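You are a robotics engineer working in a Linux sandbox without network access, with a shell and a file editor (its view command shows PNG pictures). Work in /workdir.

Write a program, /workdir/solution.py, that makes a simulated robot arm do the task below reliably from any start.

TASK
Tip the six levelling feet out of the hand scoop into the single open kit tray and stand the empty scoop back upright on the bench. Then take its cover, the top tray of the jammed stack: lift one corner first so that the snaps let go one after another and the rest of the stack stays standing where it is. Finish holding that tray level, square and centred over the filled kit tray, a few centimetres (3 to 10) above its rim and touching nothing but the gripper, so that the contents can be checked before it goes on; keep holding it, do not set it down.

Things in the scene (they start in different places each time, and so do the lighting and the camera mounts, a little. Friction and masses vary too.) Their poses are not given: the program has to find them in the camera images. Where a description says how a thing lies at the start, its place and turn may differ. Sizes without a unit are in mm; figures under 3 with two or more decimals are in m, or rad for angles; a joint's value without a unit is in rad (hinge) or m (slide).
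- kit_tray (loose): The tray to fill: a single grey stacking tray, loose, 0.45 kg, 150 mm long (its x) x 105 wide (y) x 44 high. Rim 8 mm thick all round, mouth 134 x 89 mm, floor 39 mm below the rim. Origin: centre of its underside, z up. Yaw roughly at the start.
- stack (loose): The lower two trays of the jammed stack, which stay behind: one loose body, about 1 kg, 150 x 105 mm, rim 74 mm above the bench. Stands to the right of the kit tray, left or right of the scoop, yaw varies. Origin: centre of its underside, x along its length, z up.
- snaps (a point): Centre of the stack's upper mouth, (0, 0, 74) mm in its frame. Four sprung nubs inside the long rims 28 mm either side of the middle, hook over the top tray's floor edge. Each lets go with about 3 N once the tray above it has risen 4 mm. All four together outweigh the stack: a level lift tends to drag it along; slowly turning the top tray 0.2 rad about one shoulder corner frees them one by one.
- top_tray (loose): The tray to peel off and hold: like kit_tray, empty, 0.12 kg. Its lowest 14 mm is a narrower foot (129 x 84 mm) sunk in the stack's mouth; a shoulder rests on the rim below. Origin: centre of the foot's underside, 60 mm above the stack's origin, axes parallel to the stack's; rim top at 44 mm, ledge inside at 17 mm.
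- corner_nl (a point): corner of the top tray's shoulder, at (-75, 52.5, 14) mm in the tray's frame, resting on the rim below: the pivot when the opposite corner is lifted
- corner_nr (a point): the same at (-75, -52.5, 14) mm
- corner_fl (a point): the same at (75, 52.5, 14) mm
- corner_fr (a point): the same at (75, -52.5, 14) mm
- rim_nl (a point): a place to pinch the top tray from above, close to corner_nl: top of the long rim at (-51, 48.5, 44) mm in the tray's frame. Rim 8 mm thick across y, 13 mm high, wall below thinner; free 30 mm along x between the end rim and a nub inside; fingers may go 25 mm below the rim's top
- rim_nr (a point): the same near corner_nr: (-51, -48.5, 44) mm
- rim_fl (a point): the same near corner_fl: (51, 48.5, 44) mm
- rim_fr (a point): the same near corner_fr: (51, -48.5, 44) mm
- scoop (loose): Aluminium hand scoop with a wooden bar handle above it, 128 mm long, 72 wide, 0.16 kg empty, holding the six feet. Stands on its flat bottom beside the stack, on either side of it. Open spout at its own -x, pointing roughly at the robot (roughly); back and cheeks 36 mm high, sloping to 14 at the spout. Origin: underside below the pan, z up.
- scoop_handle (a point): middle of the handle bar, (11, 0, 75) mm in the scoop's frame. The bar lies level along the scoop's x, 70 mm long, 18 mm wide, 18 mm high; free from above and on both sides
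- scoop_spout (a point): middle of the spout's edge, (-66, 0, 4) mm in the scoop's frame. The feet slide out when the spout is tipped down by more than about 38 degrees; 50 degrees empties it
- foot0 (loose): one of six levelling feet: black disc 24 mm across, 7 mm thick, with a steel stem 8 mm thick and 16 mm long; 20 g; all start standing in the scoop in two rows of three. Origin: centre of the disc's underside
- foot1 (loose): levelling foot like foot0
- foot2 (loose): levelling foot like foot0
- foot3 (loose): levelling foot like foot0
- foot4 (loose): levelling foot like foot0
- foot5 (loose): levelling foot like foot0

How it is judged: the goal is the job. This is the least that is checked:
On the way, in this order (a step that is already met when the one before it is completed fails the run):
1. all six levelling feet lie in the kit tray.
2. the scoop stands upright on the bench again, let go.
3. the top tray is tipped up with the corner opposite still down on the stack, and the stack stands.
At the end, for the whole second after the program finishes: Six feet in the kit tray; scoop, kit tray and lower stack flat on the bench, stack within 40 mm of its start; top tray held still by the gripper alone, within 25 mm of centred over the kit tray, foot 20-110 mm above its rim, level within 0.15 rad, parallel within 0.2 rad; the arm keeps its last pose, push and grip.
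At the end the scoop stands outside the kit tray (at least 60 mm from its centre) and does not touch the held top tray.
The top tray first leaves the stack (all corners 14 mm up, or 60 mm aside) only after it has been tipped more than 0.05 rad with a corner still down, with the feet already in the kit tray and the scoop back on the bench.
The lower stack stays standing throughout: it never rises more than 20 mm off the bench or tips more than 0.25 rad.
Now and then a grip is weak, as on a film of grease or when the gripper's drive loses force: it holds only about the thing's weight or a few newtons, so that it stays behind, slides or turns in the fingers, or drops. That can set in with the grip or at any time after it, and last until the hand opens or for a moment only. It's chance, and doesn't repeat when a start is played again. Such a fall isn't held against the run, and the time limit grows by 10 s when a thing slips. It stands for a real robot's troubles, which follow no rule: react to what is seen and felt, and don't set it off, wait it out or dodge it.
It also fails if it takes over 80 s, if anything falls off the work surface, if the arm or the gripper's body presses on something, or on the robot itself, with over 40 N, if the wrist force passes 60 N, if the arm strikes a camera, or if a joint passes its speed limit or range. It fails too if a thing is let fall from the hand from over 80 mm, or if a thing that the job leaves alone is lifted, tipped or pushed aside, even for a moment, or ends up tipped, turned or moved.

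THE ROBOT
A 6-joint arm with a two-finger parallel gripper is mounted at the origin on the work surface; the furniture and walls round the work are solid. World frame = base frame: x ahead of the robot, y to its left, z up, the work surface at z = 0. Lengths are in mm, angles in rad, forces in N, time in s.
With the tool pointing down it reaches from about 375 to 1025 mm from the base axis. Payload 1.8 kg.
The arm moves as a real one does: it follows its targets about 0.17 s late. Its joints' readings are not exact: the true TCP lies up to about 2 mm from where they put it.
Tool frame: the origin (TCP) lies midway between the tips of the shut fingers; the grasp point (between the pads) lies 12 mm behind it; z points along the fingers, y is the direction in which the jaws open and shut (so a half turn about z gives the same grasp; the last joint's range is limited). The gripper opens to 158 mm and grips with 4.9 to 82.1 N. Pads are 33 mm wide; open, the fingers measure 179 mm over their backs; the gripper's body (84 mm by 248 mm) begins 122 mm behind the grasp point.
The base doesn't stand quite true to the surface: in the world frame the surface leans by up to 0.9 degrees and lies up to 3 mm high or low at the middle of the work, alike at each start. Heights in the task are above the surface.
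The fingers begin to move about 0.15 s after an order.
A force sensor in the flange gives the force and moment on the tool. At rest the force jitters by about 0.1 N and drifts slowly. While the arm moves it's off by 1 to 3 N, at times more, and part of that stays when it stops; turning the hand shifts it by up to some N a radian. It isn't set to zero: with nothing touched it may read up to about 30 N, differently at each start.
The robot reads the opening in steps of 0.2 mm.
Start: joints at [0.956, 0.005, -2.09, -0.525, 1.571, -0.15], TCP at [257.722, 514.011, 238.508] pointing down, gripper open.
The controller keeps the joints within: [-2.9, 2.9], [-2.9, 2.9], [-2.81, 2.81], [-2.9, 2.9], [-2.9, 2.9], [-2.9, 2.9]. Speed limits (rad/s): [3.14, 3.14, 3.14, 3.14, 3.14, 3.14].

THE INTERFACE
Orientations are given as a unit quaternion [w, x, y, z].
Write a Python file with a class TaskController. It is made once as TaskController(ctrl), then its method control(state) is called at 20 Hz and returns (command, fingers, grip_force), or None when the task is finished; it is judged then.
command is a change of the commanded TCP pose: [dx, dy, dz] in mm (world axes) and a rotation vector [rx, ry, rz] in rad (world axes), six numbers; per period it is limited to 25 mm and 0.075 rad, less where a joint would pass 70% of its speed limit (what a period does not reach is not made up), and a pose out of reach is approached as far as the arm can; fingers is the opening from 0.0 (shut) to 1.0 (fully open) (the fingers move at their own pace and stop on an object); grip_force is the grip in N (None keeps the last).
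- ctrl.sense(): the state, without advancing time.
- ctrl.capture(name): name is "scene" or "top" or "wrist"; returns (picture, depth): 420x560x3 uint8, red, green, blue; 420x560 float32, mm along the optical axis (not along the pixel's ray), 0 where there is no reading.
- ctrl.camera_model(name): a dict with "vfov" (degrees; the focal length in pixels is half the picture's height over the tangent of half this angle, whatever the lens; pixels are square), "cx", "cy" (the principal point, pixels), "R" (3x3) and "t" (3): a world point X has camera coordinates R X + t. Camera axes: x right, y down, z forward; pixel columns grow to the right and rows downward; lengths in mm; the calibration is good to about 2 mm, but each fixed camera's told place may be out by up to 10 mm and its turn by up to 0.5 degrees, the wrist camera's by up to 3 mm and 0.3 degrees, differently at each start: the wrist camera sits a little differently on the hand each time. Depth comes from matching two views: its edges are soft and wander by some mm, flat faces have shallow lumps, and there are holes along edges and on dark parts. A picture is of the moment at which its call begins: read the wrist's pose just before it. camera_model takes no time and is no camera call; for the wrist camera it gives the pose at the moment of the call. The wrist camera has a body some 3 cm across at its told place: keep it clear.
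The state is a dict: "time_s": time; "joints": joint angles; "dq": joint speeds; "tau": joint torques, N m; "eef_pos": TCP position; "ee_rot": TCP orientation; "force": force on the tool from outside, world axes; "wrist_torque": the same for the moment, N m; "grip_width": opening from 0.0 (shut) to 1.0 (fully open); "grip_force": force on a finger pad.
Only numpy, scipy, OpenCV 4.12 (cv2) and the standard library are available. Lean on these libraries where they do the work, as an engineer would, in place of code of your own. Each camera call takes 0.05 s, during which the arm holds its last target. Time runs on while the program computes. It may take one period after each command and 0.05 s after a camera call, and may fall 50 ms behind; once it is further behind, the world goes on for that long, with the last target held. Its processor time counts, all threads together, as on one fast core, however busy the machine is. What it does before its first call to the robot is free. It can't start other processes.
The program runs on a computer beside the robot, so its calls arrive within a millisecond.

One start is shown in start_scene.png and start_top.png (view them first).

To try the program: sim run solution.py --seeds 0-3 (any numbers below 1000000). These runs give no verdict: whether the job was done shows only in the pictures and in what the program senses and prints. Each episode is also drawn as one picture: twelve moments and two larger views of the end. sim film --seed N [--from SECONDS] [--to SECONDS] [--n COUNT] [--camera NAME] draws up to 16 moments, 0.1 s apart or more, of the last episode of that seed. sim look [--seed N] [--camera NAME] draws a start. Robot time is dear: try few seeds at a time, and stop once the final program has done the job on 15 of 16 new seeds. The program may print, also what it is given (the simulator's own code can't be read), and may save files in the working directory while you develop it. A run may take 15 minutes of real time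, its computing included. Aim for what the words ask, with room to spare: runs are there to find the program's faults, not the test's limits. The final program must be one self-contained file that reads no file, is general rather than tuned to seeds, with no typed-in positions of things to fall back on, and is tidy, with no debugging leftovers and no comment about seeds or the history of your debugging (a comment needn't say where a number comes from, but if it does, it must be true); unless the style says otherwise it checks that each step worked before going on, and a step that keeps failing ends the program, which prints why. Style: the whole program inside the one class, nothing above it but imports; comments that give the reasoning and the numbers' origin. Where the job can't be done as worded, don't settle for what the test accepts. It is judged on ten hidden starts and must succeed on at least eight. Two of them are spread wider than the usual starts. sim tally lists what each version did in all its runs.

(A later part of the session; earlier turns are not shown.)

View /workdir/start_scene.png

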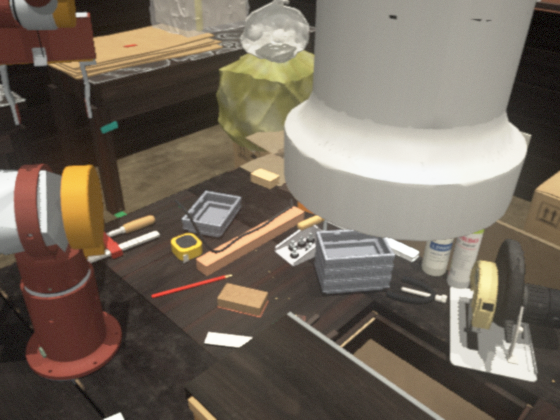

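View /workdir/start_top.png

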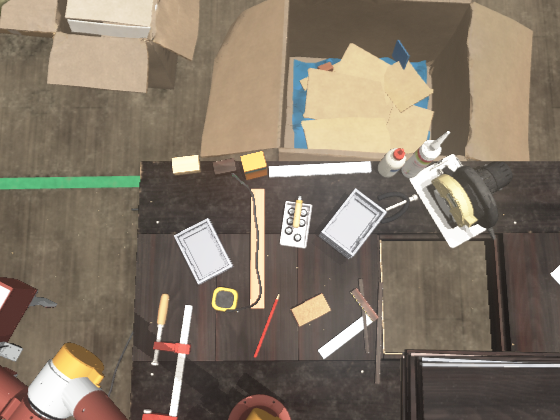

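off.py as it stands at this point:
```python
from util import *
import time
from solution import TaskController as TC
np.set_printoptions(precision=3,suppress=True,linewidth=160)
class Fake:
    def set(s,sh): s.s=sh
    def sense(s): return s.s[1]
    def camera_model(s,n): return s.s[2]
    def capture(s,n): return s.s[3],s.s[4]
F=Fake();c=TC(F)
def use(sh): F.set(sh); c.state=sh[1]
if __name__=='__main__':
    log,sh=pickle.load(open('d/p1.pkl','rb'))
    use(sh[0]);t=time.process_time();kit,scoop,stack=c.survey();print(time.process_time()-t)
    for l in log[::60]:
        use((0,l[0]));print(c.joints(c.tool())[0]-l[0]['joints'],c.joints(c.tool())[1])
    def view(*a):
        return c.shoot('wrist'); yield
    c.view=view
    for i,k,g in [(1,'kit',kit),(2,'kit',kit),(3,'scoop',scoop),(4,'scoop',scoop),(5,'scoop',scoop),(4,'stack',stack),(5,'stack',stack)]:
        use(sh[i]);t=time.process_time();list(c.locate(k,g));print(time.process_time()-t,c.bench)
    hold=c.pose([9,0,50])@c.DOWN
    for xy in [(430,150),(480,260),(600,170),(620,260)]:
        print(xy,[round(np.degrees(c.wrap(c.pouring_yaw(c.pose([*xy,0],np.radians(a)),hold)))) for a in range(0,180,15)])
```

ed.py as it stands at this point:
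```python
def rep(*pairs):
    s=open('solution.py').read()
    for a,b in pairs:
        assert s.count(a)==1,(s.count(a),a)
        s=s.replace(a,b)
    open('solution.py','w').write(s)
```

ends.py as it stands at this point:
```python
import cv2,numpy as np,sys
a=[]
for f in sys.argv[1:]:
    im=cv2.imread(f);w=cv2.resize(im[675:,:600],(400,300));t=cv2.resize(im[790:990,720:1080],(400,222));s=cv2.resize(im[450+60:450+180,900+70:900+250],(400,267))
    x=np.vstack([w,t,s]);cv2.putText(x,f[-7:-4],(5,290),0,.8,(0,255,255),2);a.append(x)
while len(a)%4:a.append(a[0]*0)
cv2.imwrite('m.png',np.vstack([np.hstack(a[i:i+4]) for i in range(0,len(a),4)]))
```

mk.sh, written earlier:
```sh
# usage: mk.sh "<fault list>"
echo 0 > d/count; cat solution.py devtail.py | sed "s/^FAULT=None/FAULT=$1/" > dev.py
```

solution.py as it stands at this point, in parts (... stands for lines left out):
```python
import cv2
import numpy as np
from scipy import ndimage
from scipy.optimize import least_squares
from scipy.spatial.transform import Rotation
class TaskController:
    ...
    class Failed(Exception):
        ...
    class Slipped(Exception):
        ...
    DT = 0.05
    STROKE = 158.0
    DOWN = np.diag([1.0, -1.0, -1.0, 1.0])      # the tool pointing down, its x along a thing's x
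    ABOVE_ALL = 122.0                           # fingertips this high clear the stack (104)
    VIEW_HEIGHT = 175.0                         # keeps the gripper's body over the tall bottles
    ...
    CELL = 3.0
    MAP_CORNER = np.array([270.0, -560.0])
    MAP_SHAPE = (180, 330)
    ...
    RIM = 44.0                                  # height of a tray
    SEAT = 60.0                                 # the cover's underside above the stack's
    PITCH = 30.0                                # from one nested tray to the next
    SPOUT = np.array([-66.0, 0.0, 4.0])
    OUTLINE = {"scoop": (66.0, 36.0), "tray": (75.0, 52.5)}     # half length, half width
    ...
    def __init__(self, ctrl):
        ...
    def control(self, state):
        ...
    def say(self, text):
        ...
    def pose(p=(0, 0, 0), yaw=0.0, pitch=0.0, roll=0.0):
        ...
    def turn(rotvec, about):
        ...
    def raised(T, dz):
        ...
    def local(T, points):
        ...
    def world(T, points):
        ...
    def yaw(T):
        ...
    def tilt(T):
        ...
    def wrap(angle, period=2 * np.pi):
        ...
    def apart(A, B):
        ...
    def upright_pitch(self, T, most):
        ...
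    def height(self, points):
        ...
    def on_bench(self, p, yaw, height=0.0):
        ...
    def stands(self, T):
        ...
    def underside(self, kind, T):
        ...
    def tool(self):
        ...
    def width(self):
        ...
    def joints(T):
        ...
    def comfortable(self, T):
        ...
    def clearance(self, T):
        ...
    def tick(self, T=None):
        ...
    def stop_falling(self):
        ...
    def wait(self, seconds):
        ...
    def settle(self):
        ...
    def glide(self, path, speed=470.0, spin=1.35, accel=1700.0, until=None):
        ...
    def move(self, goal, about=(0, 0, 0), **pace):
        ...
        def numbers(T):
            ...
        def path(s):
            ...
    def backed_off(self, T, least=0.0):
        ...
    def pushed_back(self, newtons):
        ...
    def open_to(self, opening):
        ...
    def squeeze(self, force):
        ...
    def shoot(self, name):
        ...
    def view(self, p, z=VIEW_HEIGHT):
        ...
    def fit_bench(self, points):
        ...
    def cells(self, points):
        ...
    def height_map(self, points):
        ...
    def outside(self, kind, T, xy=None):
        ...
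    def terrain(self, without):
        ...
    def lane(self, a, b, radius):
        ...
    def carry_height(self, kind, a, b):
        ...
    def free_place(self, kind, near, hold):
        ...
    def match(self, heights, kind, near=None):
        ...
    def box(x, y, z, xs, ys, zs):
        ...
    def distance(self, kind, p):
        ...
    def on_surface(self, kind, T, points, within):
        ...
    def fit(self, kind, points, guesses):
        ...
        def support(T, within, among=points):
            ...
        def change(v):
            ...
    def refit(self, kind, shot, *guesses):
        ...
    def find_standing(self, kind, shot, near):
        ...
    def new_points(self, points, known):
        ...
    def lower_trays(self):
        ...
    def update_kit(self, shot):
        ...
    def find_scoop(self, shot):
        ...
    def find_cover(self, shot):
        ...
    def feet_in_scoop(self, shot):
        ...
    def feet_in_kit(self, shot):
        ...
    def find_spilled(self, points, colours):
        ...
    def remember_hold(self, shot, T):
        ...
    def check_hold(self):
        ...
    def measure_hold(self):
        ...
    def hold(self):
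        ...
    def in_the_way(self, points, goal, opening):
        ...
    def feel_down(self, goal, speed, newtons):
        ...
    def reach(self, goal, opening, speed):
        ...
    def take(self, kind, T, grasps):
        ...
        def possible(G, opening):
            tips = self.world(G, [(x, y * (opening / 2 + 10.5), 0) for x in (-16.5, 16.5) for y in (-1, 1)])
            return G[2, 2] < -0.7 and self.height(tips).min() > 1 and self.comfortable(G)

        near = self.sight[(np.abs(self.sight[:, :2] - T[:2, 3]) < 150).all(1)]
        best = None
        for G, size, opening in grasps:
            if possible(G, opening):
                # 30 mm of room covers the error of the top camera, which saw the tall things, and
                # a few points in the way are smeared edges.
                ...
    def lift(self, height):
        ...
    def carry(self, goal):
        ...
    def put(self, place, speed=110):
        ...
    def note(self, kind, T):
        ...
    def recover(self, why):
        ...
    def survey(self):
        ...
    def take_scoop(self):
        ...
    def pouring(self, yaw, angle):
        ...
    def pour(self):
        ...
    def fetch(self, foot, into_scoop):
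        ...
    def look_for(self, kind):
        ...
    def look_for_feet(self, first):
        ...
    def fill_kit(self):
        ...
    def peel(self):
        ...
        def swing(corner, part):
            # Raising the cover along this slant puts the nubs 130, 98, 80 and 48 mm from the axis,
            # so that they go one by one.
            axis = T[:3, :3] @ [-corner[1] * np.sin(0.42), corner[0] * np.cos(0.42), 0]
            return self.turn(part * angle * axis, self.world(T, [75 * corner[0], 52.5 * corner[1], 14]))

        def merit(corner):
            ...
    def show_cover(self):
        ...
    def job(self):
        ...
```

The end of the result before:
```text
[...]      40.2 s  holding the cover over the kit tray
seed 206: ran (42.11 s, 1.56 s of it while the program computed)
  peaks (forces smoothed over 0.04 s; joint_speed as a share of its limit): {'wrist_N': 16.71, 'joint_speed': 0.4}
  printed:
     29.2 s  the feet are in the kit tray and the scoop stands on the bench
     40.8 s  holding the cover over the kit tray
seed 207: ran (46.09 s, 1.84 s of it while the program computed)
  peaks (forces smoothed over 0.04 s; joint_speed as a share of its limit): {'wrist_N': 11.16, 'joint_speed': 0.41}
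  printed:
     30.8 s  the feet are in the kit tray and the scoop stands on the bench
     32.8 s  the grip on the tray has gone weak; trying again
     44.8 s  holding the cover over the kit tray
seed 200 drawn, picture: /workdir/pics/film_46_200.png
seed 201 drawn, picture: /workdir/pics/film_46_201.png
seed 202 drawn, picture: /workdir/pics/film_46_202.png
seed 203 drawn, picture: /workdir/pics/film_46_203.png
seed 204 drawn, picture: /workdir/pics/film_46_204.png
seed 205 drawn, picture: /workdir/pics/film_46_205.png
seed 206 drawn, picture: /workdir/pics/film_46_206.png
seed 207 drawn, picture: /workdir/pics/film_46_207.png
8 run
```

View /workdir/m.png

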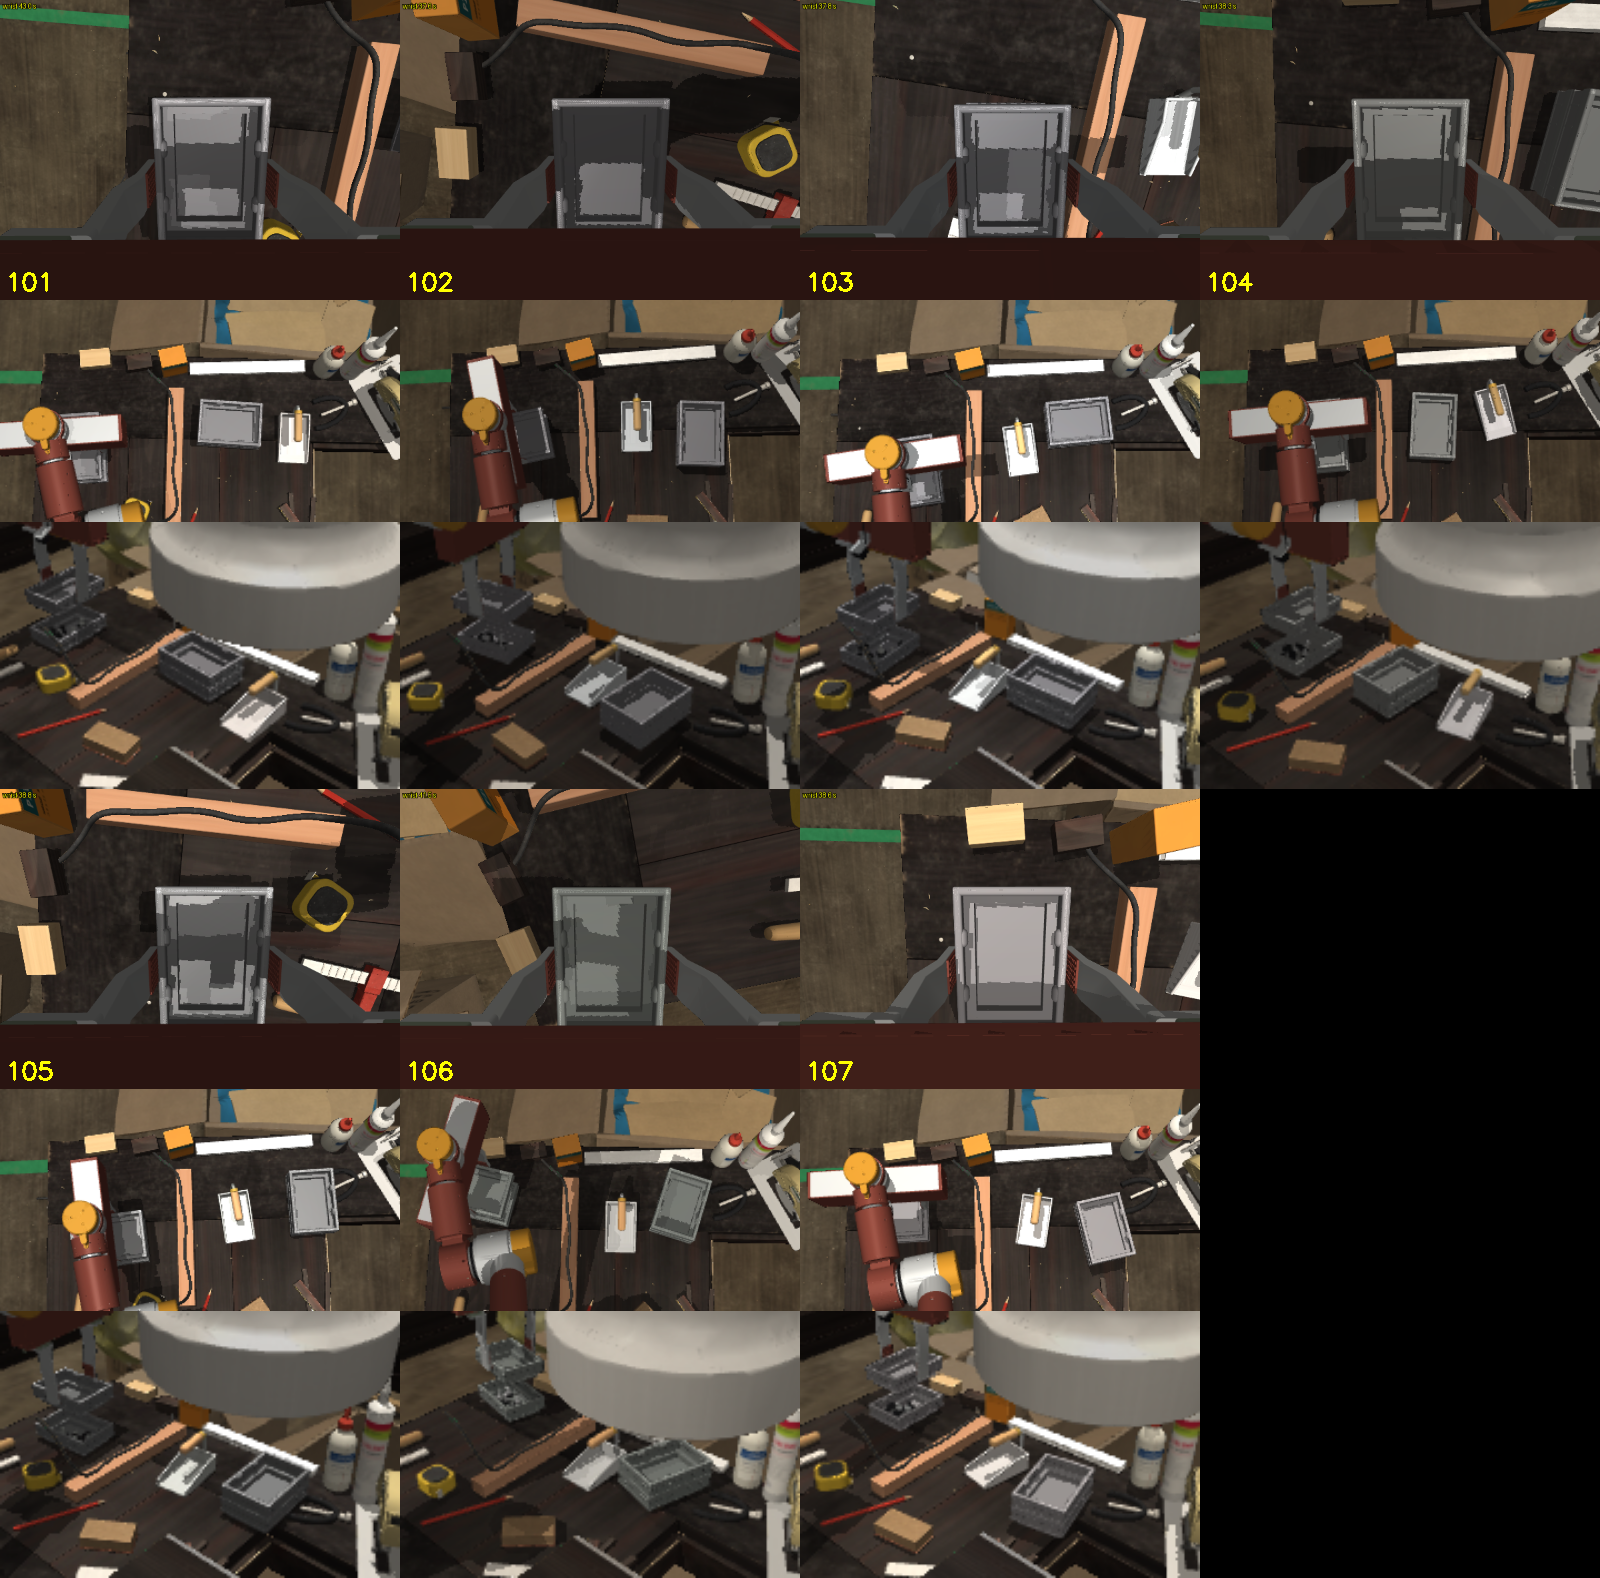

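```bash
cd /workdir; sim run solution.py --seeds 208-215 | tee run2.txt; sim tally | tail -8
```

```text
seed 208: ran (43.32 s, 1.32 s of it while the program computed)
  peaks (forces smoothed over 0.04 s; joint_speed as a share of its limit): {'wrist_N': 9.81, 'joint_speed': 0.48}
  printed:
     30.8 s  the feet are in the kit tray and the scoop stands on the bench
     42.0 s  holding the cover over the kit tray
seed 209: ran (34.74 s, 1.14 s of it while the program computed)
  peaks (forces smoothed over 0.04 s; joint_speed as a share of its limit): {'wrist_N': 11.32, 'joint_speed': 0.4}
  printed:
     13.3 s  the scoop has moved in the fingers; trying again
     22.6 s  the feet are in the kit tray and the scoop stands on the bench
     33.4 s  holding the cover over the kit tray
seed 210: ran (36.93 s, 1.18 s of it while the program computed)
  peaks (forces smoothed over 0.04 s; joint_speed as a share of its limit): {'wrist_N': 16.94, 'joint_speed': 0.42}
  printed:
     24.1 s  the feet are in the kit tray and the scoop stands on the bench
     35.6 s  holding the cover over the kit tray
seed 211: ran (41.52 s, 1.52 s of it while the program computed)
  peaks (forces smoothed over 0.04 s; joint_speed as a share of its limit): {'wrist_N': 8.87, 'joint_speed': 0.42}
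  printed:
     29.7 s  the feet are in the kit tray and the scoop stands on the bench
     40.2 s  holding the cover over the kit tray
seed 212: ran (50.79 s, 1.64 s of it while the program computed)
  peaks (forces smoothed over 0.04 s; joint_speed as a share of its limit): {'wrist_N': 15.45, 'joint_speed': 0.41}
  printed:
      8.3 s  the scoop has moved in the fingers; trying again
     16.4 s  0 feet spilled, the scoop is not empty
     37.9 s  the feet are in the kit tray and the scoop stands on the bench
     49.5 s  holding the cover over the kit tray
seed 213: ran (39.3 s, 1.3 s of it while the program computed)
  peaks (forces smoothed over 0.04 s; joint_speed as a share of its limit): {'wrist_N': 7.66, 'joint_speed': 0.39}
  printed:
     27.5 s  the feet are in the kit tray and the scoop stands on the bench
     38.0 s  holding the cover over the kit tray
seed 214: ran (39.33 s, 1.48 s of it while the program computed)
  peaks (forces smoothed over 0.04 s; joint_speed as a share of its limit): {'wrist_N': 16.9, 'joint_speed': 0.48}
  printed:
     26.8 s  the feet are in the kit tray and the scoop stands on the bench
     38.0 s  holding the cover over the kit tray
seed 215: ran (38.03 s, 1.62 s of it while the program computed)
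  peaks (forces smoothed over 0.04 s; joint_speed as a share of its limit): {'wrist_N': 15.01, 'joint_speed': 0.53}
  printed:
     25.0 s  the feet are in the kit tray and the scoop stands on the bench
     36.7 s  holding the cover over the kit tray
seed 208 drawn, picture: /workdir/pics/film_54_208.png
seed 209 drawn, picture: /workdir/pics/film_54_209.png
seed 210 drawn, picture: /workdir/pics/film_54_210.png
seed 211 drawn, picture: /workdir/pics/film_54_211.png
seed 212 drawn, picture: /workdir/pics/film_54_212.png
seed 213 drawn, picture: /workdir/pics/film_54_213.png
seed 214 drawn, picture: /workdir/pics/film_54_214.png
seed 215 drawn, picture: /workdir/pics/film_54_215.png
8 run
version 9, dev.py: 1 runs, on seeds 5; peak wrist force 10 N, highest fall 128 mm, largest shift of a thing to be left alone 0 mm
version 10, dev.py: 4 runs, on seeds 9-12; peak wrist force 13 N, highest fall 35 mm, largest shift of a thing to be left alone 8 mm
version 11, dev.py: 1 runs, on seeds 12; peak wrist force 8 N, highest fall 24 mm, largest shift of a thing to be left alone 0 mm
version 12, dev.py: 4 runs, on seeds 13-16; peak wrist force 14 N, highest fall 31 mm, largest shift of a thing to be left alone 4 mm
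version 13, dev.py: 4 runs, on seeds 17-20; peak wrist force 15 N, highest fall 64 mm, largest shift of a thing to be left alone 3 mm
version 14, solution.py: 8 runs, on seeds 100-107; peak wrist force 44 N, highest fall 34 mm, largest shift of a thing to be left alone 5 mm
version 15, dev.py: 1 runs, on seeds 100; peak wrist force 9 N, highest fall 27 mm, largest shift of a thing to be left alone 2 mm
version 16, solution.py as it stands: 16 runs, on seeds 200-215; peak wrist force 17 N, highest fall 35 mm, largest shift of a thing to be left alone 7 mm
```

```bash
cd /workdir; sim tally; cat > t8.py <<'E'
from off import *
import off
for f in sorted(glob.glob('d/r22[12]*.pkl')):
    log,sh=load(f)
    if sh[-2][0]!='top' or abs(log[-1][0]['grip_width']*158-105)>2: continue
    c=off.c=TC(F); c.say=lambda t:0
    it=iter(sh[1:3])
    def view(*a):
        use(next(it)); return c.shoot('wrist'); yield
    c.view=view; use(sh[0]); list(c.survey())
    i=[i for i,s in enumerate(sh) if s[0]=='wrist' and abs(s[1]['grip_width']*158-105)<2][0]
    use(sh[i-1]);o=c.shoot('wrist');T0=c.refit('tray',o,c.cover);out=[]
    # finger mid-plane and front face as seen by the camera
    s=sh[i-1];P=c.local(o['tool'],cloud(s[2],s[4])[(s[4]>0)&(np.hypot(*np.gradient(s[4]))<5)]);w=s[1]['grip_width']*79
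    k=(abs(P[:,0])<9)&(P[:,2]>-38)&(P[:,2]<-10)&(abs(abs(P[:,1])-w)<8)
    mid=(np.median(P[k&(P[:,1]>0),1])+np.median(P[k&(P[:,1]<0),1]))/2
    c.held={'kind':'tray'};T=T0
    for s in sh[i:i+5]:
        if s[0]!='wrist' or abs(s[1]['grip_width']*158-105)>2: break
        use(s);o=c.shoot('wrist');T=c.refit('tray',o,T)
        if not out: y=c.local(o['tool'],T[:3,3])[1]
        low=min([(x,yy,14) for x in(-75,75) for yy in(-52.5,52.5)],key=lambda p:c.world(T,p)[2]) if c.tilt(T)>.04 else (0,0,14)
        out.append((c.local(T0,c.world(T,low))-low).round(1).tolist()+[round(float(c.yaw(np.linalg.inv(T0)@T)),3)])
    print(f[2:10],'mid %.1f held y %.1f'%(mid,y),out)
E
OMP_NUM_THREADS=1 python3 t8.py
```

```text
versions 1-4: 8 runs
version 5, dev.py: 4 runs, on seeds 5-8; peak wrist force 61 N, highest fall 81 mm, largest shift of a thing to be left alone 50 mm
version 6, dev.py: 1 runs, on seeds 8; peak wrist force 9 N, highest fall 31 mm, largest shift of a thing to be left alone 5 mm
version 7, dev.py: 1 runs, on seeds 6; peak wrist force 10 N, highest fall 50 mm, largest shift of a thing to be left alone 1 mm
version 8, dev.py: 1 runs, on seeds 5; peak wrist force 4 N, highest fall 20 mm, largest shift of a thing to be left alone 0 mm
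version 9, dev.py: 1 runs, on seeds 5; peak wrist force 10 N, highest fall 128 mm, largest shift of a thing to be left alone 0 mm
version 10, dev.py: 4 runs, on seeds 9-12; peak wrist force 13 N, highest fall 35 mm, largest shift of a thing to be left alone 8 mm
version 11, dev.py: 1 runs, on seeds 12; peak wrist force 8 N, highest fall 24 mm, largest shift of a thing to be left alone 0 mm
version 12, dev.py: 4 runs, on seeds 13-16; peak wrist force 14 N, highest fall 31 mm, largest shift of a thing to be left alone 4 mm
version 13, dev.py: 4 runs, on seeds 17-20; peak wrist force 15 N, highest fall 64 mm, largest shift of a thing to be left alone 3 mm
version 14, solution.py: 8 runs, on seeds 100-107; peak wrist force 44 N, highest fall 34 mm, largest shift of a thing to be left alone 5 mm
version 15, dev.py: 1 runs, on seeds 100; peak wrist force 9 N, highest fall 27 mm, largest shift of a thing to be left alone 2 mm
version 16, solution.py as it stands: 16 runs, on seeds 200-215; peak wrist force 17 N, highest fall 35 mm, largest shift of a thing to be left alone 7 mm
r2212179 mid -2.0 held y -2.0 [[0.4, 0.5, 0.1, 0.005], [0.9, 0.9, 0.4, 0.0], [1.6, 4.4, -0.4, 0.007], [0.3, 1.0, -0.5, 0.007], [1.2, 1.1, -0.5, 0.01]]
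r2212601 mid 1.1 held y 1.2 [[0.6, -1.0, -0.7, -0.001], [0.4, -1.5, -0.3, -0.001], [0.2, -3.2, -1.4, 0.003], [-0.5, -3.8, -1.2, 0.002]]
r2212739 mid 1.3 held y 1.0 [[1.9, -1.6, -0.7, -0.002], [1.9, -1.9, -0.4, 0.003], [2.8, -1.0, -0.9, -0.001], [0.4, -1.3, 4.3, -0.006]]
r2215308 mid 0.5 held y 0.6 [[1.1, -1.1, -0.4, 0.005], [0.8, -1.1, -0.1, 0.0], [-1.1, -0.7, -1.5, -0.006], [-1.1, -3.0, -0.7, 0.008], [0.1, -2.6, -1.3, 0.01]]
r2215372 mid 1.7 held y 1.9 [[-0.9, -1.8, -0.4, -0.002], [-0.9, -1.9, -0.1, 0.003], [-4.3, -3.2, -1.6, -0.003], [-1.1, -2.4, -1.2, -0.01], [-0.1, -3.4, -1.3, -0.006]]
r2215692 mid -0.3 held y -0.5 [[1.0, -1.1, -0.5, -0.002], [1.4, -0.8, -0.1, -0.0], [0.5, 0.3, -0.7, -0.004], [1.2, -1.4, -0.5, 0.004], [1.2, -1.2, -1.6, 0.004]]
r2216152 mid -2.7 held y -3.1 [[3.0, 2.7, -0.5, 0.004], [3.1, 2.8, 0.1, 0.005], [3.7, 1.5, -1.3, 0.0], [3.7, 2.4, -0.6, -0.006], [3.7, 2.6, -1.7, -0.009]]
r2218199 mid 0.1 held y 0.1 [[1.5, -1.1, -0.3, -0.001], [1.0, -0.8, -0.1, -0.001], [-1.5, 0.4, -1.7, -0.002], [0.4, -2.4, 0.5, 0.0], [1.0, -2.1, -1.2, 0.003]]
r2218304 mid -0.4 held y -0.1 [[0.9, -1.2, -0.3, 0.004], [0.9, -1.0, 0.4, 0.005], [1.4, -1.7, -0.3, 0.004], [1.2, -0.7, 0.2, -0.005], [1.1, -0.8, -1.0, -0.007]]
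r2218468 mid -1.6 held y -1.6 [[0.9, 0.3, -0.3, 0.003], [0.9, 0.3, 0.3, 0.001], [-2.8, 1.0, -1.8, -0.0], [0.9, -0.9, -0.1, 0.007], [0.9, -0.2, -1.5, 0.006]]
r2224205 mid -0.2 held y -0.2 [[0.6, -0.8, 0.0, 0.001], [0.9, -0.7, 0.3, 0.001], [-2.0, 0.8, -1.0, -0.002], [0.1, -1.3, 0.2, 0.004], [0.5, -0.8, -1.0, 0.005]]
```

```bash
cd /workdir; cat > ver.py <<'E'
import subprocess,cv2,numpy as np,glob
T={200:30.4,201:28.9,202:25.6,203:27.5,204:23.5,205:29.4,206:29.2,207:30.8,208:30.8,209:22.6,210:24.1,211:29.7,212:37.9,213:27.5,214:26.8,215:25.0}
def film(s,a,b,n,cam):
    o=subprocess.run(f'sim film --seed {s} --from {a} --to {b} --n {n} --camera {cam}',shell=True,capture_output=True,text=True).stdout
    return cv2.imread(o.split('picture: ')[1].strip())
A=[];B=[]
for s,t in T.items():
    im=film(s,t-2.2,t-1.9,2,'wrist');w=im.shape[1]//2;im=im[:,:w];h=im.shape[0]
    x=cv2.resize(im[int(h*.15):int(h*.7),int(w*.29):int(w*.71)],(330,330),interpolation=cv2.INTER_CUBIC);x=cv2.convertScaleAbs(x,alpha=1.6);cv2.putText(x,str(s),(5,22),0,.7,(0,255,255),2);A.append(x)
    im=film(s,0,90,2,'top');w=im.shape[1]//2;a,b=[cv2.cvtColor(i,cv2.COLOR_BGR2GRAY) for i in (im[:,:w],im[:,w:2*w])];h=a.shape[0]
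    x=np.dstack([b,b,a])[int(h*.3):int(h*.9),int(w*.22):int(w*.85)];x=cv2.resize(x,(420,300));cv2.putText(x,str(s),(5,22),0,.7,(0,255,255),2);B.append(x)
for L,f in((A,'m2.png'),(B,'m3.png')): cv2.imwrite(f,np.vstack([np.hstack(L[i:i+4]) for i in range(0,16,4)]))
E
python3 ver.py; python3 - <<'E'
import cv2,numpy as np,glob
a=[]
for f in sorted(glob.glob('/workdir/pics/film_*_2[01][0-9].png'),key=lambda f:f[-7:]):
    x=cv2.convertScaleAbs(cv2.resize(cv2.imread(f)[450+50:450+180,900+65:900+250],(400,281),interpolation=cv2.INTER_CUBIC),alpha=1.6);cv2.putText(x,f[-7:-4],(330,22),0,.7,(0,0,255),2);a.append(x)
cv2.imwrite('/workdir/m.png',np.vstack([np.hstack(a[i:i+4]) for i in range(0,16,4)]))
E
```

View /workdir/m2.png

View /workdir/m3.png

View /workdir/m.png

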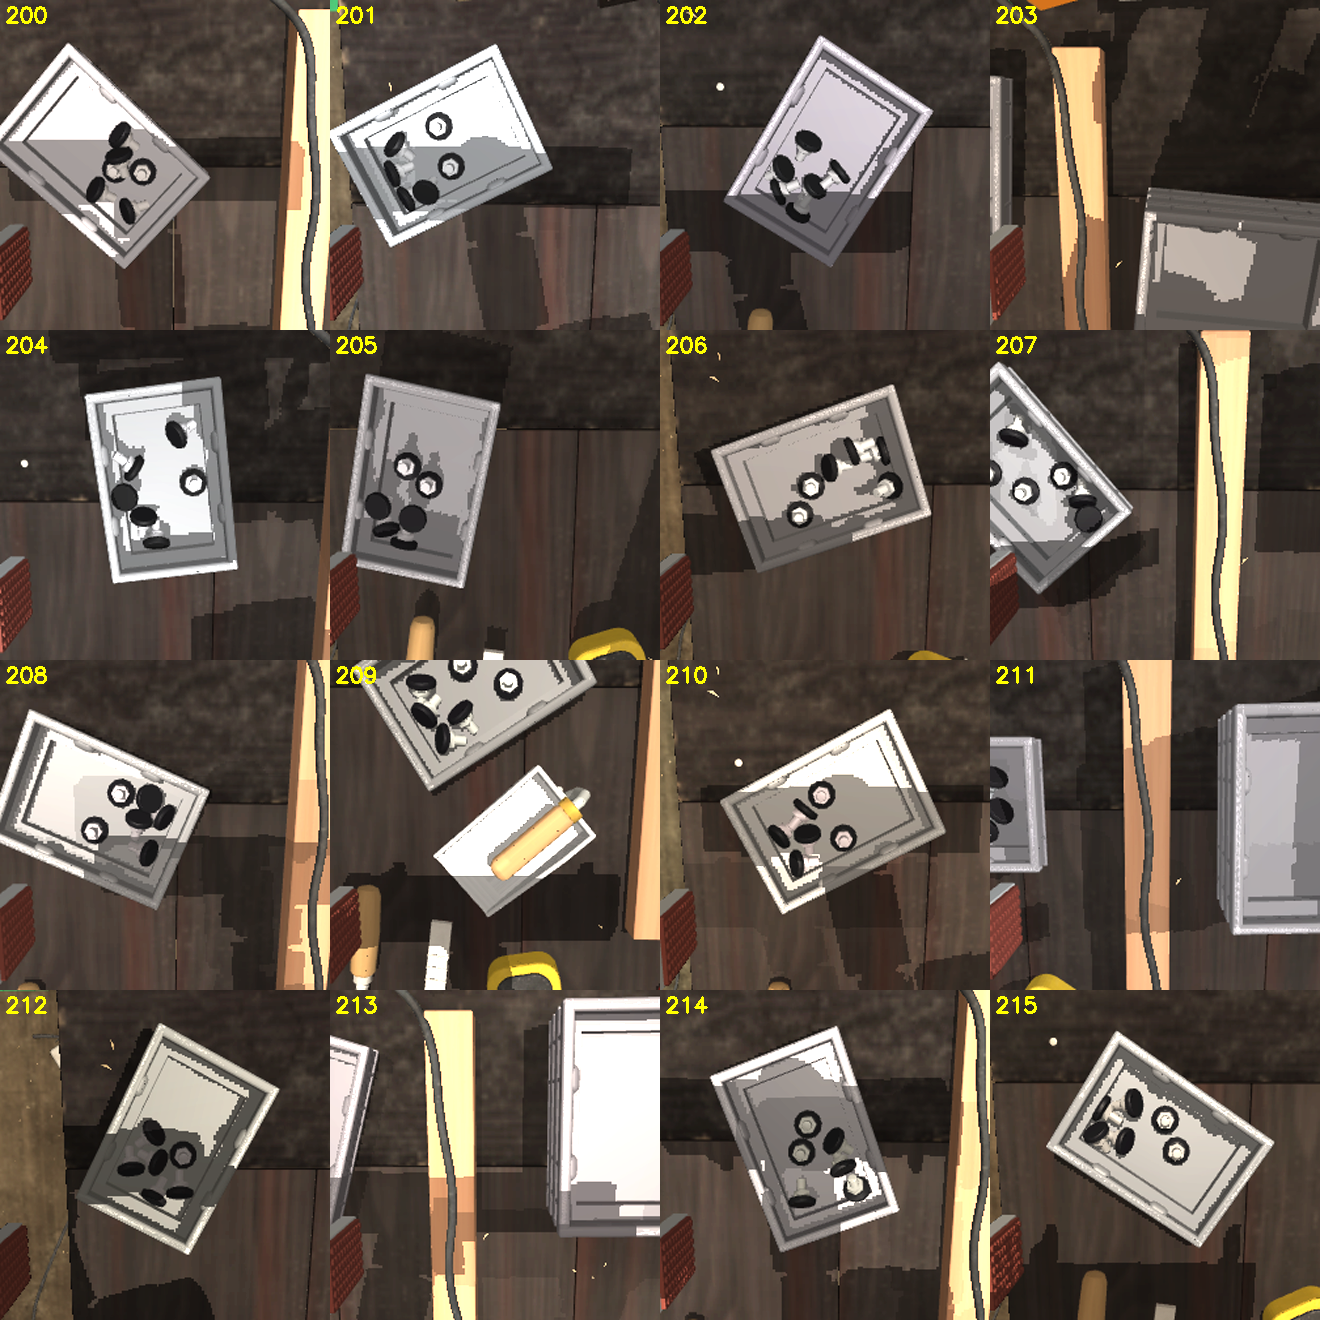

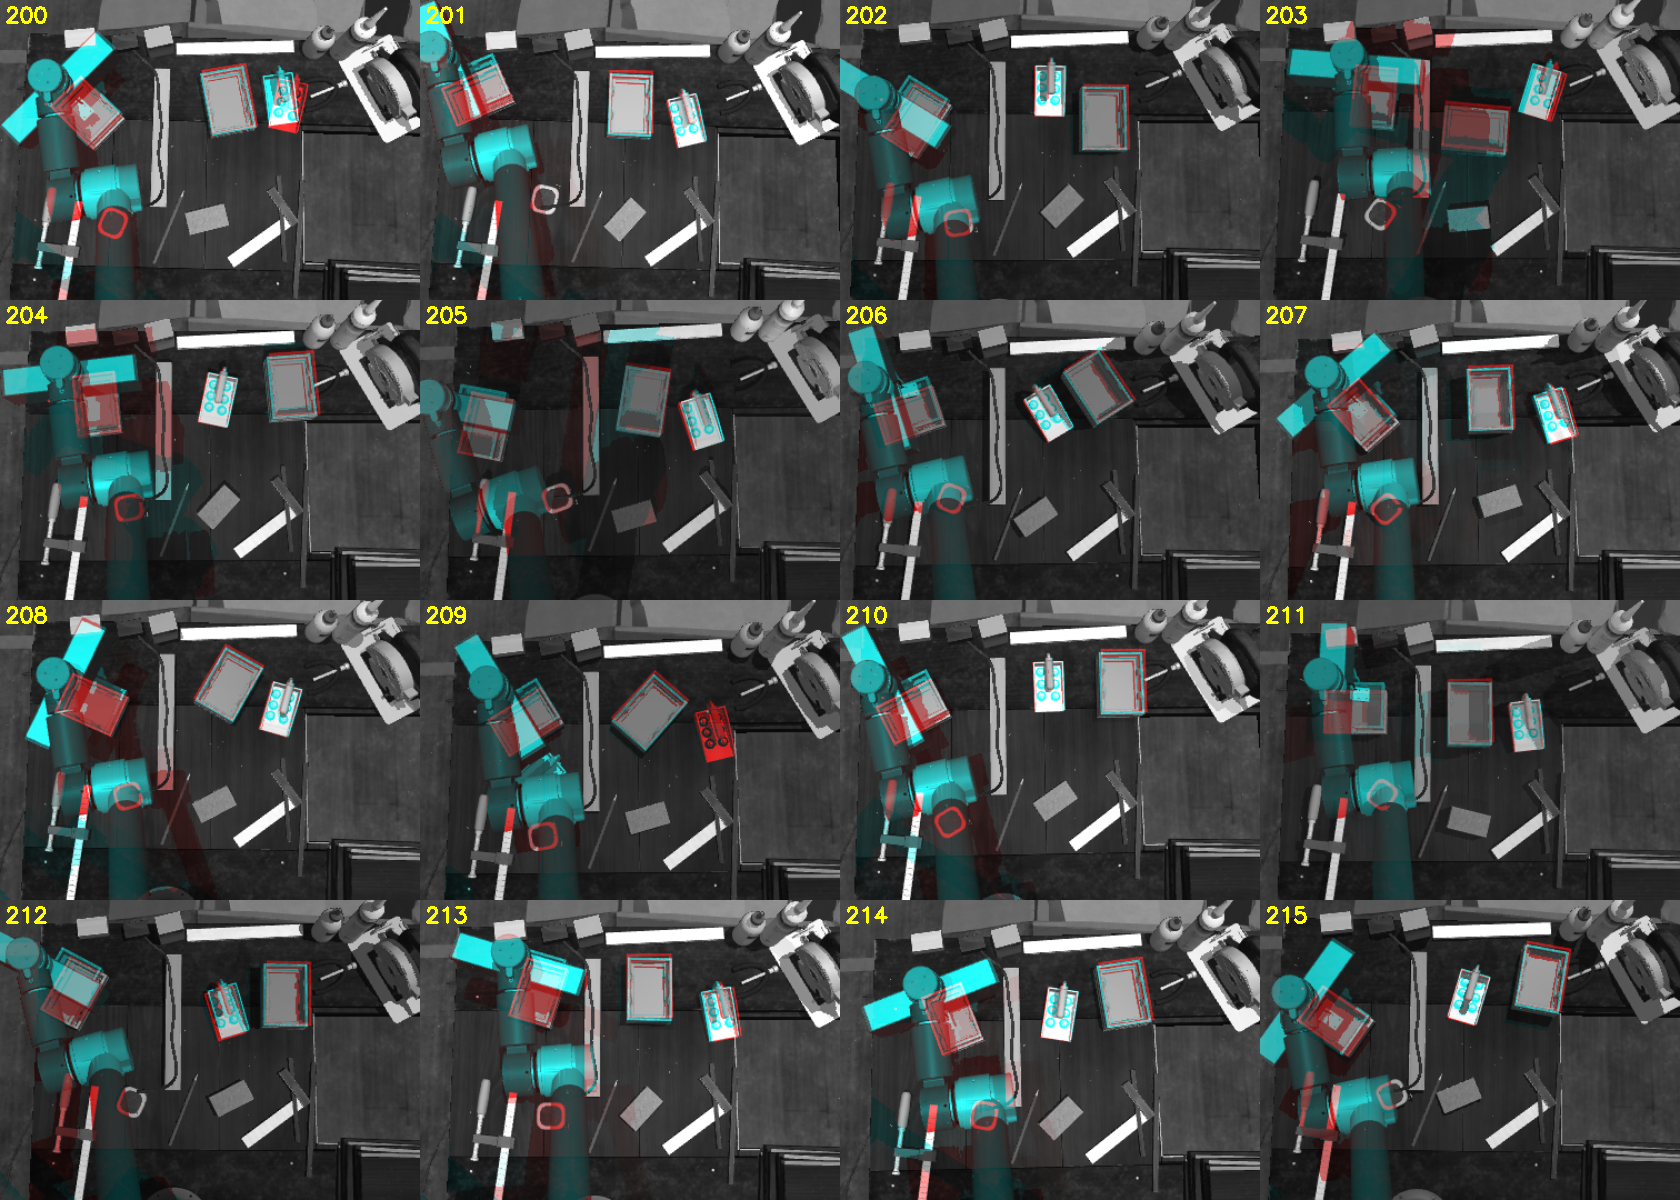

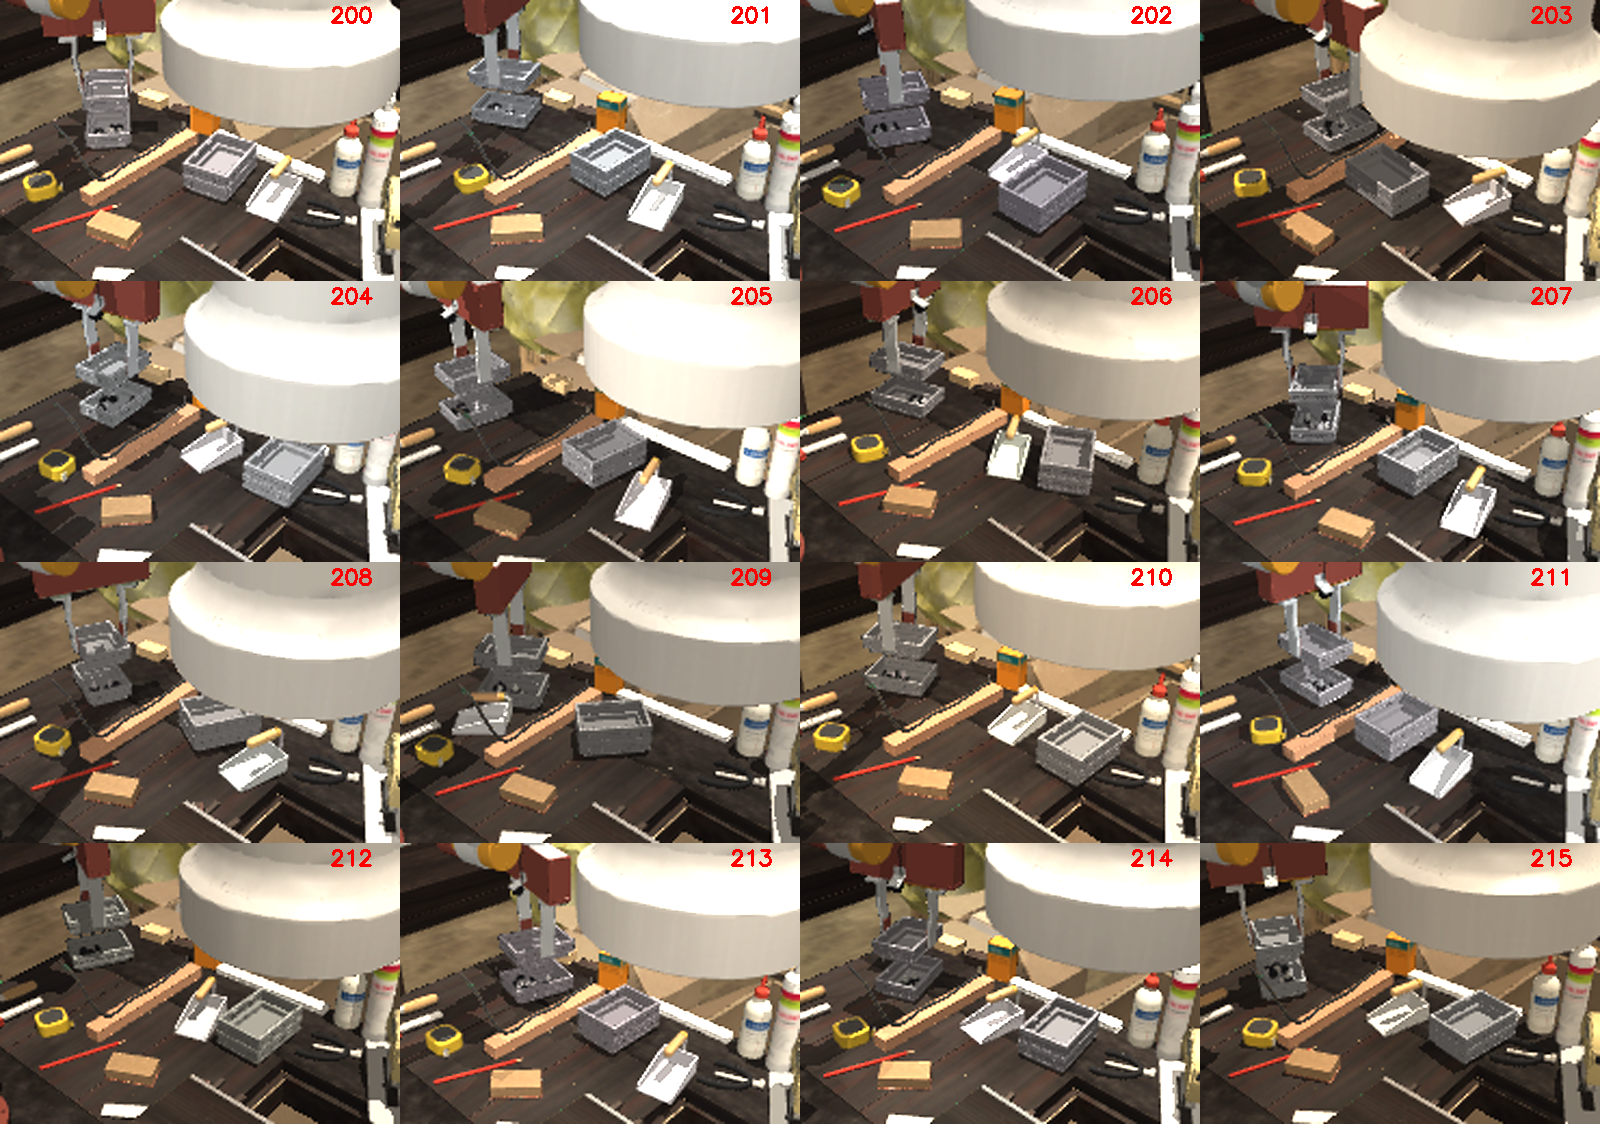

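```bash
cd /workdir; cp solution.py old.py; python3 - <<'E'
from ed import rep
rep(("puts the nubs 130, 98, 80 and 48 mm from the axis,","puts the nubs about 134, 97, 82 and 46 mm from the axis,"),
("# a few points in the way are smeared edges.","# a few points in the way are only smeared edges."))
s=open('solution.py').read()
s=s.replace("# Raising the cover along this slant puts the nubs about 134, 97, 82 and 46 mm from the axis,\n            # so that they go one by one.","# Raising the cover along this slant puts the nubs about 134, 97, 82 and 46 mm from the\n            # axis, so that they go one by one.")
open('solution.py','w').write(s)
import ast;print('same code:',ast.dump(ast.parse(s))==ast.dump(ast.parse(open('old.py').read())))
import subprocess,cv2,numpy as np
A=[]
for sd,t in {203:27.5,211:29.7,213:27.5}.items():
    o=subprocess.run(f'sim film --seed {sd} --from {t-1.4} --to {t-1.2} --n 2 --camera wrist',shell=True,capture_output=True,text=True).stdout
    im=cv2.imread(o.split('picture: ')[1].strip());im=im[:,:im.shape[1]//2];h,w=im.shape[:2]
    A.append(cv2.convertScaleAbs(cv2.resize(im[int(h*.15):int(h*.7),int(w*.2):int(w*.7)],(480,400),interpolation=cv2.INTER_CUBIC),alpha=1.6))
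cv2.imwrite('m.png',np.hstack(A))
E
sim run solution.py --seeds 216-217; sed -n 338,400p solution.py; python3 ends.py $(ls -t pics/film_*_21[67].png); cp m.png m2.png; python3 - <<'E'
import subprocess,cv2,numpy as np
A=[]
for sd,t in {203:27.5,211:29.7,213:27.5}.items():
    o=subprocess.run(f'sim film --seed {sd} --from {t-1.4} --to {t-1.2} --n 2 --camera wrist',shell=True,capture_output=True,text=True).stdout
    im=cv2.imread(o.split('picture: ')[1].strip());im=im[:,:im.shape[1]//2];h,w=im.shape[:2]
    A.append(cv2.convertScaleAbs(cv2.resize(im[int(h*.15):int(h*.7),int(w*.2):int(w*.7)],(480,400),interpolation=cv2.INTER_CUBIC),alpha=1.6))
cv2.imwrite('/workdir/m.png',np.vstack([np.hstack(A),cv2.imread('/workdir/m2.png')[:,:1440]]))
E
```

View /workdir/m.png

```text
same code: True
seed 216: ran (42.77 s, 1.17 s of it while the program computed)
  peaks (forces smoothed over 0.04 s; joint_speed as a share of its limit): {'wrist_N': 10.47, 'joint_speed': 0.4}
  printed:
     31.2 s  the feet are in the kit tray and the scoop stands on the bench
     41.5 s  holding the cover over the kit tray
seed 217: ran (51.76 s, 1.51 s of it while the program computed)
  peaks (forces smoothed over 0.04 s; joint_speed as a share of its limit): {'wrist_N': 9.46, 'joint_speed': 0.41}
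  printed:
     31.5 s  the feet are in the kit tray and the scoop stands on the bench
     35.7 s  the grip on the tray has gone weak; trying again
     50.5 s  holding the cover over the kit tray
seed 216 drawn, picture: /workdir/pics/film_56_216.png
seed 217 drawn, picture: /workdir/pics/film_56_217.png
2 run
        return (np.abs((xy - T[:2, 3]) @ T[:2, :2]) - self.OUTLINE[kind]).max(-1)

    def terrain(self, without):
        """The relief with the job's own things in it, but for the one in the hand."""
        heights = self.relief.copy()
        things = [("tray", self.kit, self.RIM),
                  ("tray", self.stack, self.SEAT + self.RIM - (self.PITCH if without == "tray" else 0))]
        if without != "scoop":
            things.append(("scoop", self.scoop, 86.0))
        for kind, T, top in things:
            heights[self.outside(kind, T) < 6] = top
        for foot in self.spilled:
            heights[self.cells(foot)] = 25.0
        return heights

    def lane(self, a, b, radius):
        """The cells within `radius` of the line between two poses."""
        mask = np.zeros(self.MAP_SHAPE, np.uint8)
        ends = [tuple(int(c) for c in self.cells(T[:3, 3])[::-1]) for T in (a, b)]
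        return cv2.line(mask, *ends, 1, int(2 * radius / self.CELL)) > 0

    def carry_height(self, kind, a, b):
        """Height at which a thing's underside clears all between a and b, however it is turned.

        The margin is what the thing can slide before it leaves the pads, so that a failing grip
        cannot drag it into something. More would only make a fall worse.
        """
        lane = self.lane(a, b, np.hypot(*self.OUTLINE[kind]))
        return min(self.terrain(kind)[lane].max(), 104) + (36 if kind == "scoop" else 24)

    def free_place(self, kind, near, hold):
        """The nearest bare, reachable patch of bench on which to stand the held thing."""
        terrain = self.terrain(kind)
        taken = np.float32((terrain > 6) | (terrain < -8))
        a, b = self.OUTLINE[kind]
        # 15 mm all round: the relief is blank for 7 mm round where a thing stood, and the arm errs by
        # a few more. A tray has the fingers outside it as well.
        size = (2 * a + 30, 2 * b + (50 if kind == "tray" else 30))
        xy = np.moveaxis(np.indices(self.MAP_SHAPE), 0, -1) * self.CELL + self.MAP_CORNER
        away = np.linalg.norm(xy - near[:2, 3], axis=-1) + 1e4 * (np.linalg.norm(xy, axis=-1) < 410)
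        options = []
        for yaw in self.yaw(near) + np.radians(np.arange(-180, 180, 20)):
            shape = np.zeros((71, 71), np.float32)
            corners = cv2.boxPoints(((35, 35), np.divide(size, self.CELL), np.degrees(yaw)))
            cv2.fillConvexPoly(shape, np.int32(np.round(corners[:, ::-1])), 1)
            # Each covered cell that is not bare counts as much as 25 mm more of carrying.
            cost = away + 25 * cv2.filter2D(taken, -1, shape) + 60 * abs(self.wrap(yaw - self.yaw(near)))
            cell = np.unravel_index(cost.argmin(), cost.shape)
            options.append((cost[cell], self.on_bench(xy[cell], yaw)))
        body = np.mgrid[-42:43:21, -124:125:31, -214:-133:40].reshape(3, -1).T
        terrain = ndimage.maximum_filter(terrain, 11)
        for _, T in sorted(options, key=lambda option: option[0]):
            points = self.world(T @ hold, body)
            if (self.comfortable(T @ hold) and self.clearance(T @ hold) > 25
                    and (self.height(points) - terrain[self.cells(points)].clip(0)).min() > 12):
                return T
        raise self.Failed(f"there is no free place to put the {kind}")

    # ------------------------------------------------------------------ finding things

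    def match(self, heights, kind, near=None):
        """Best place and yaw of a standing thing in a height map, and its score from 0 to 1.
```

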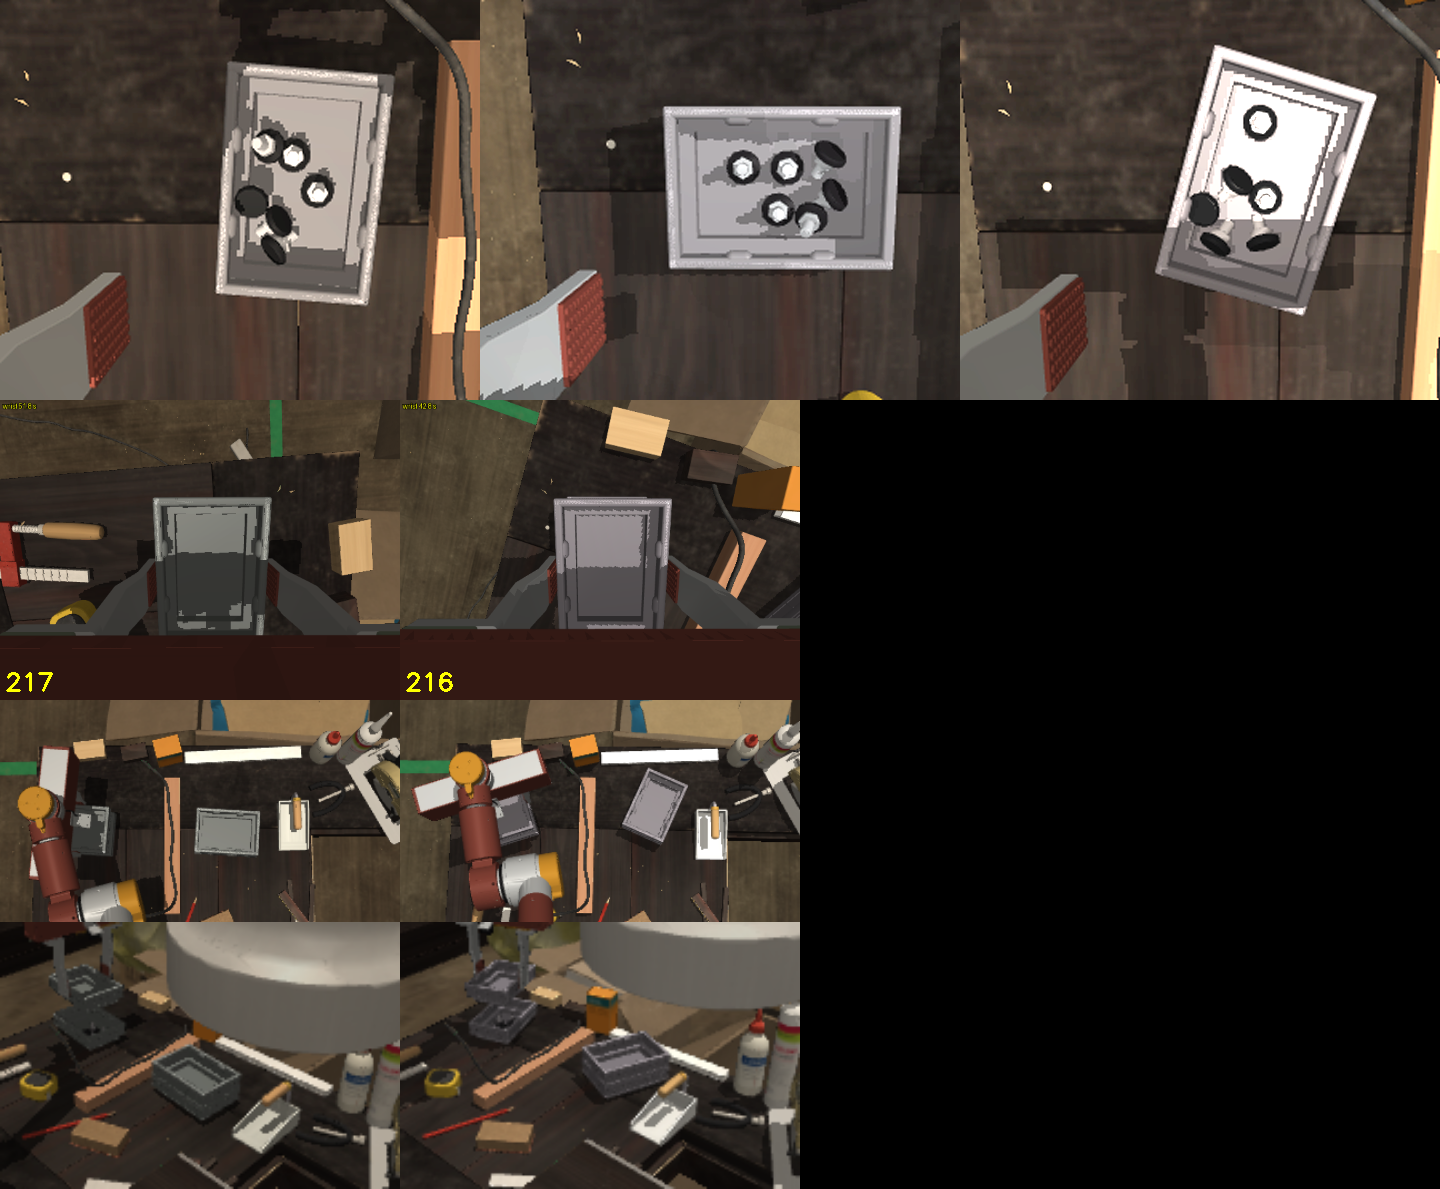

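```bash
cd /workdir; sim tally | tail -2; rm -rf d __pycache__ e[0-9].py t[0-9].py ed.py ends.py ver.py old.py off.py dev.py devtail.py geo*.py kin.py probe*.py shots.py tr.py util.py mk.sh m*.png run2.txt; ls; wc -l solution.py
```

```text
version 16, solution.py: 16 runs, on seeds 200-215; peak wrist force 17 N, highest fall 35 mm, largest shift of a thing to be left alone 7 mm
version 17, solution.py as it stands: 2 runs, on seeds 216-217; peak wrist force 10 N, highest fall 37 mm, largest shift of a thing to be left alone 9 mm
pics
solution.py
start_scene.png
start_top.png
1044 solution.py
```

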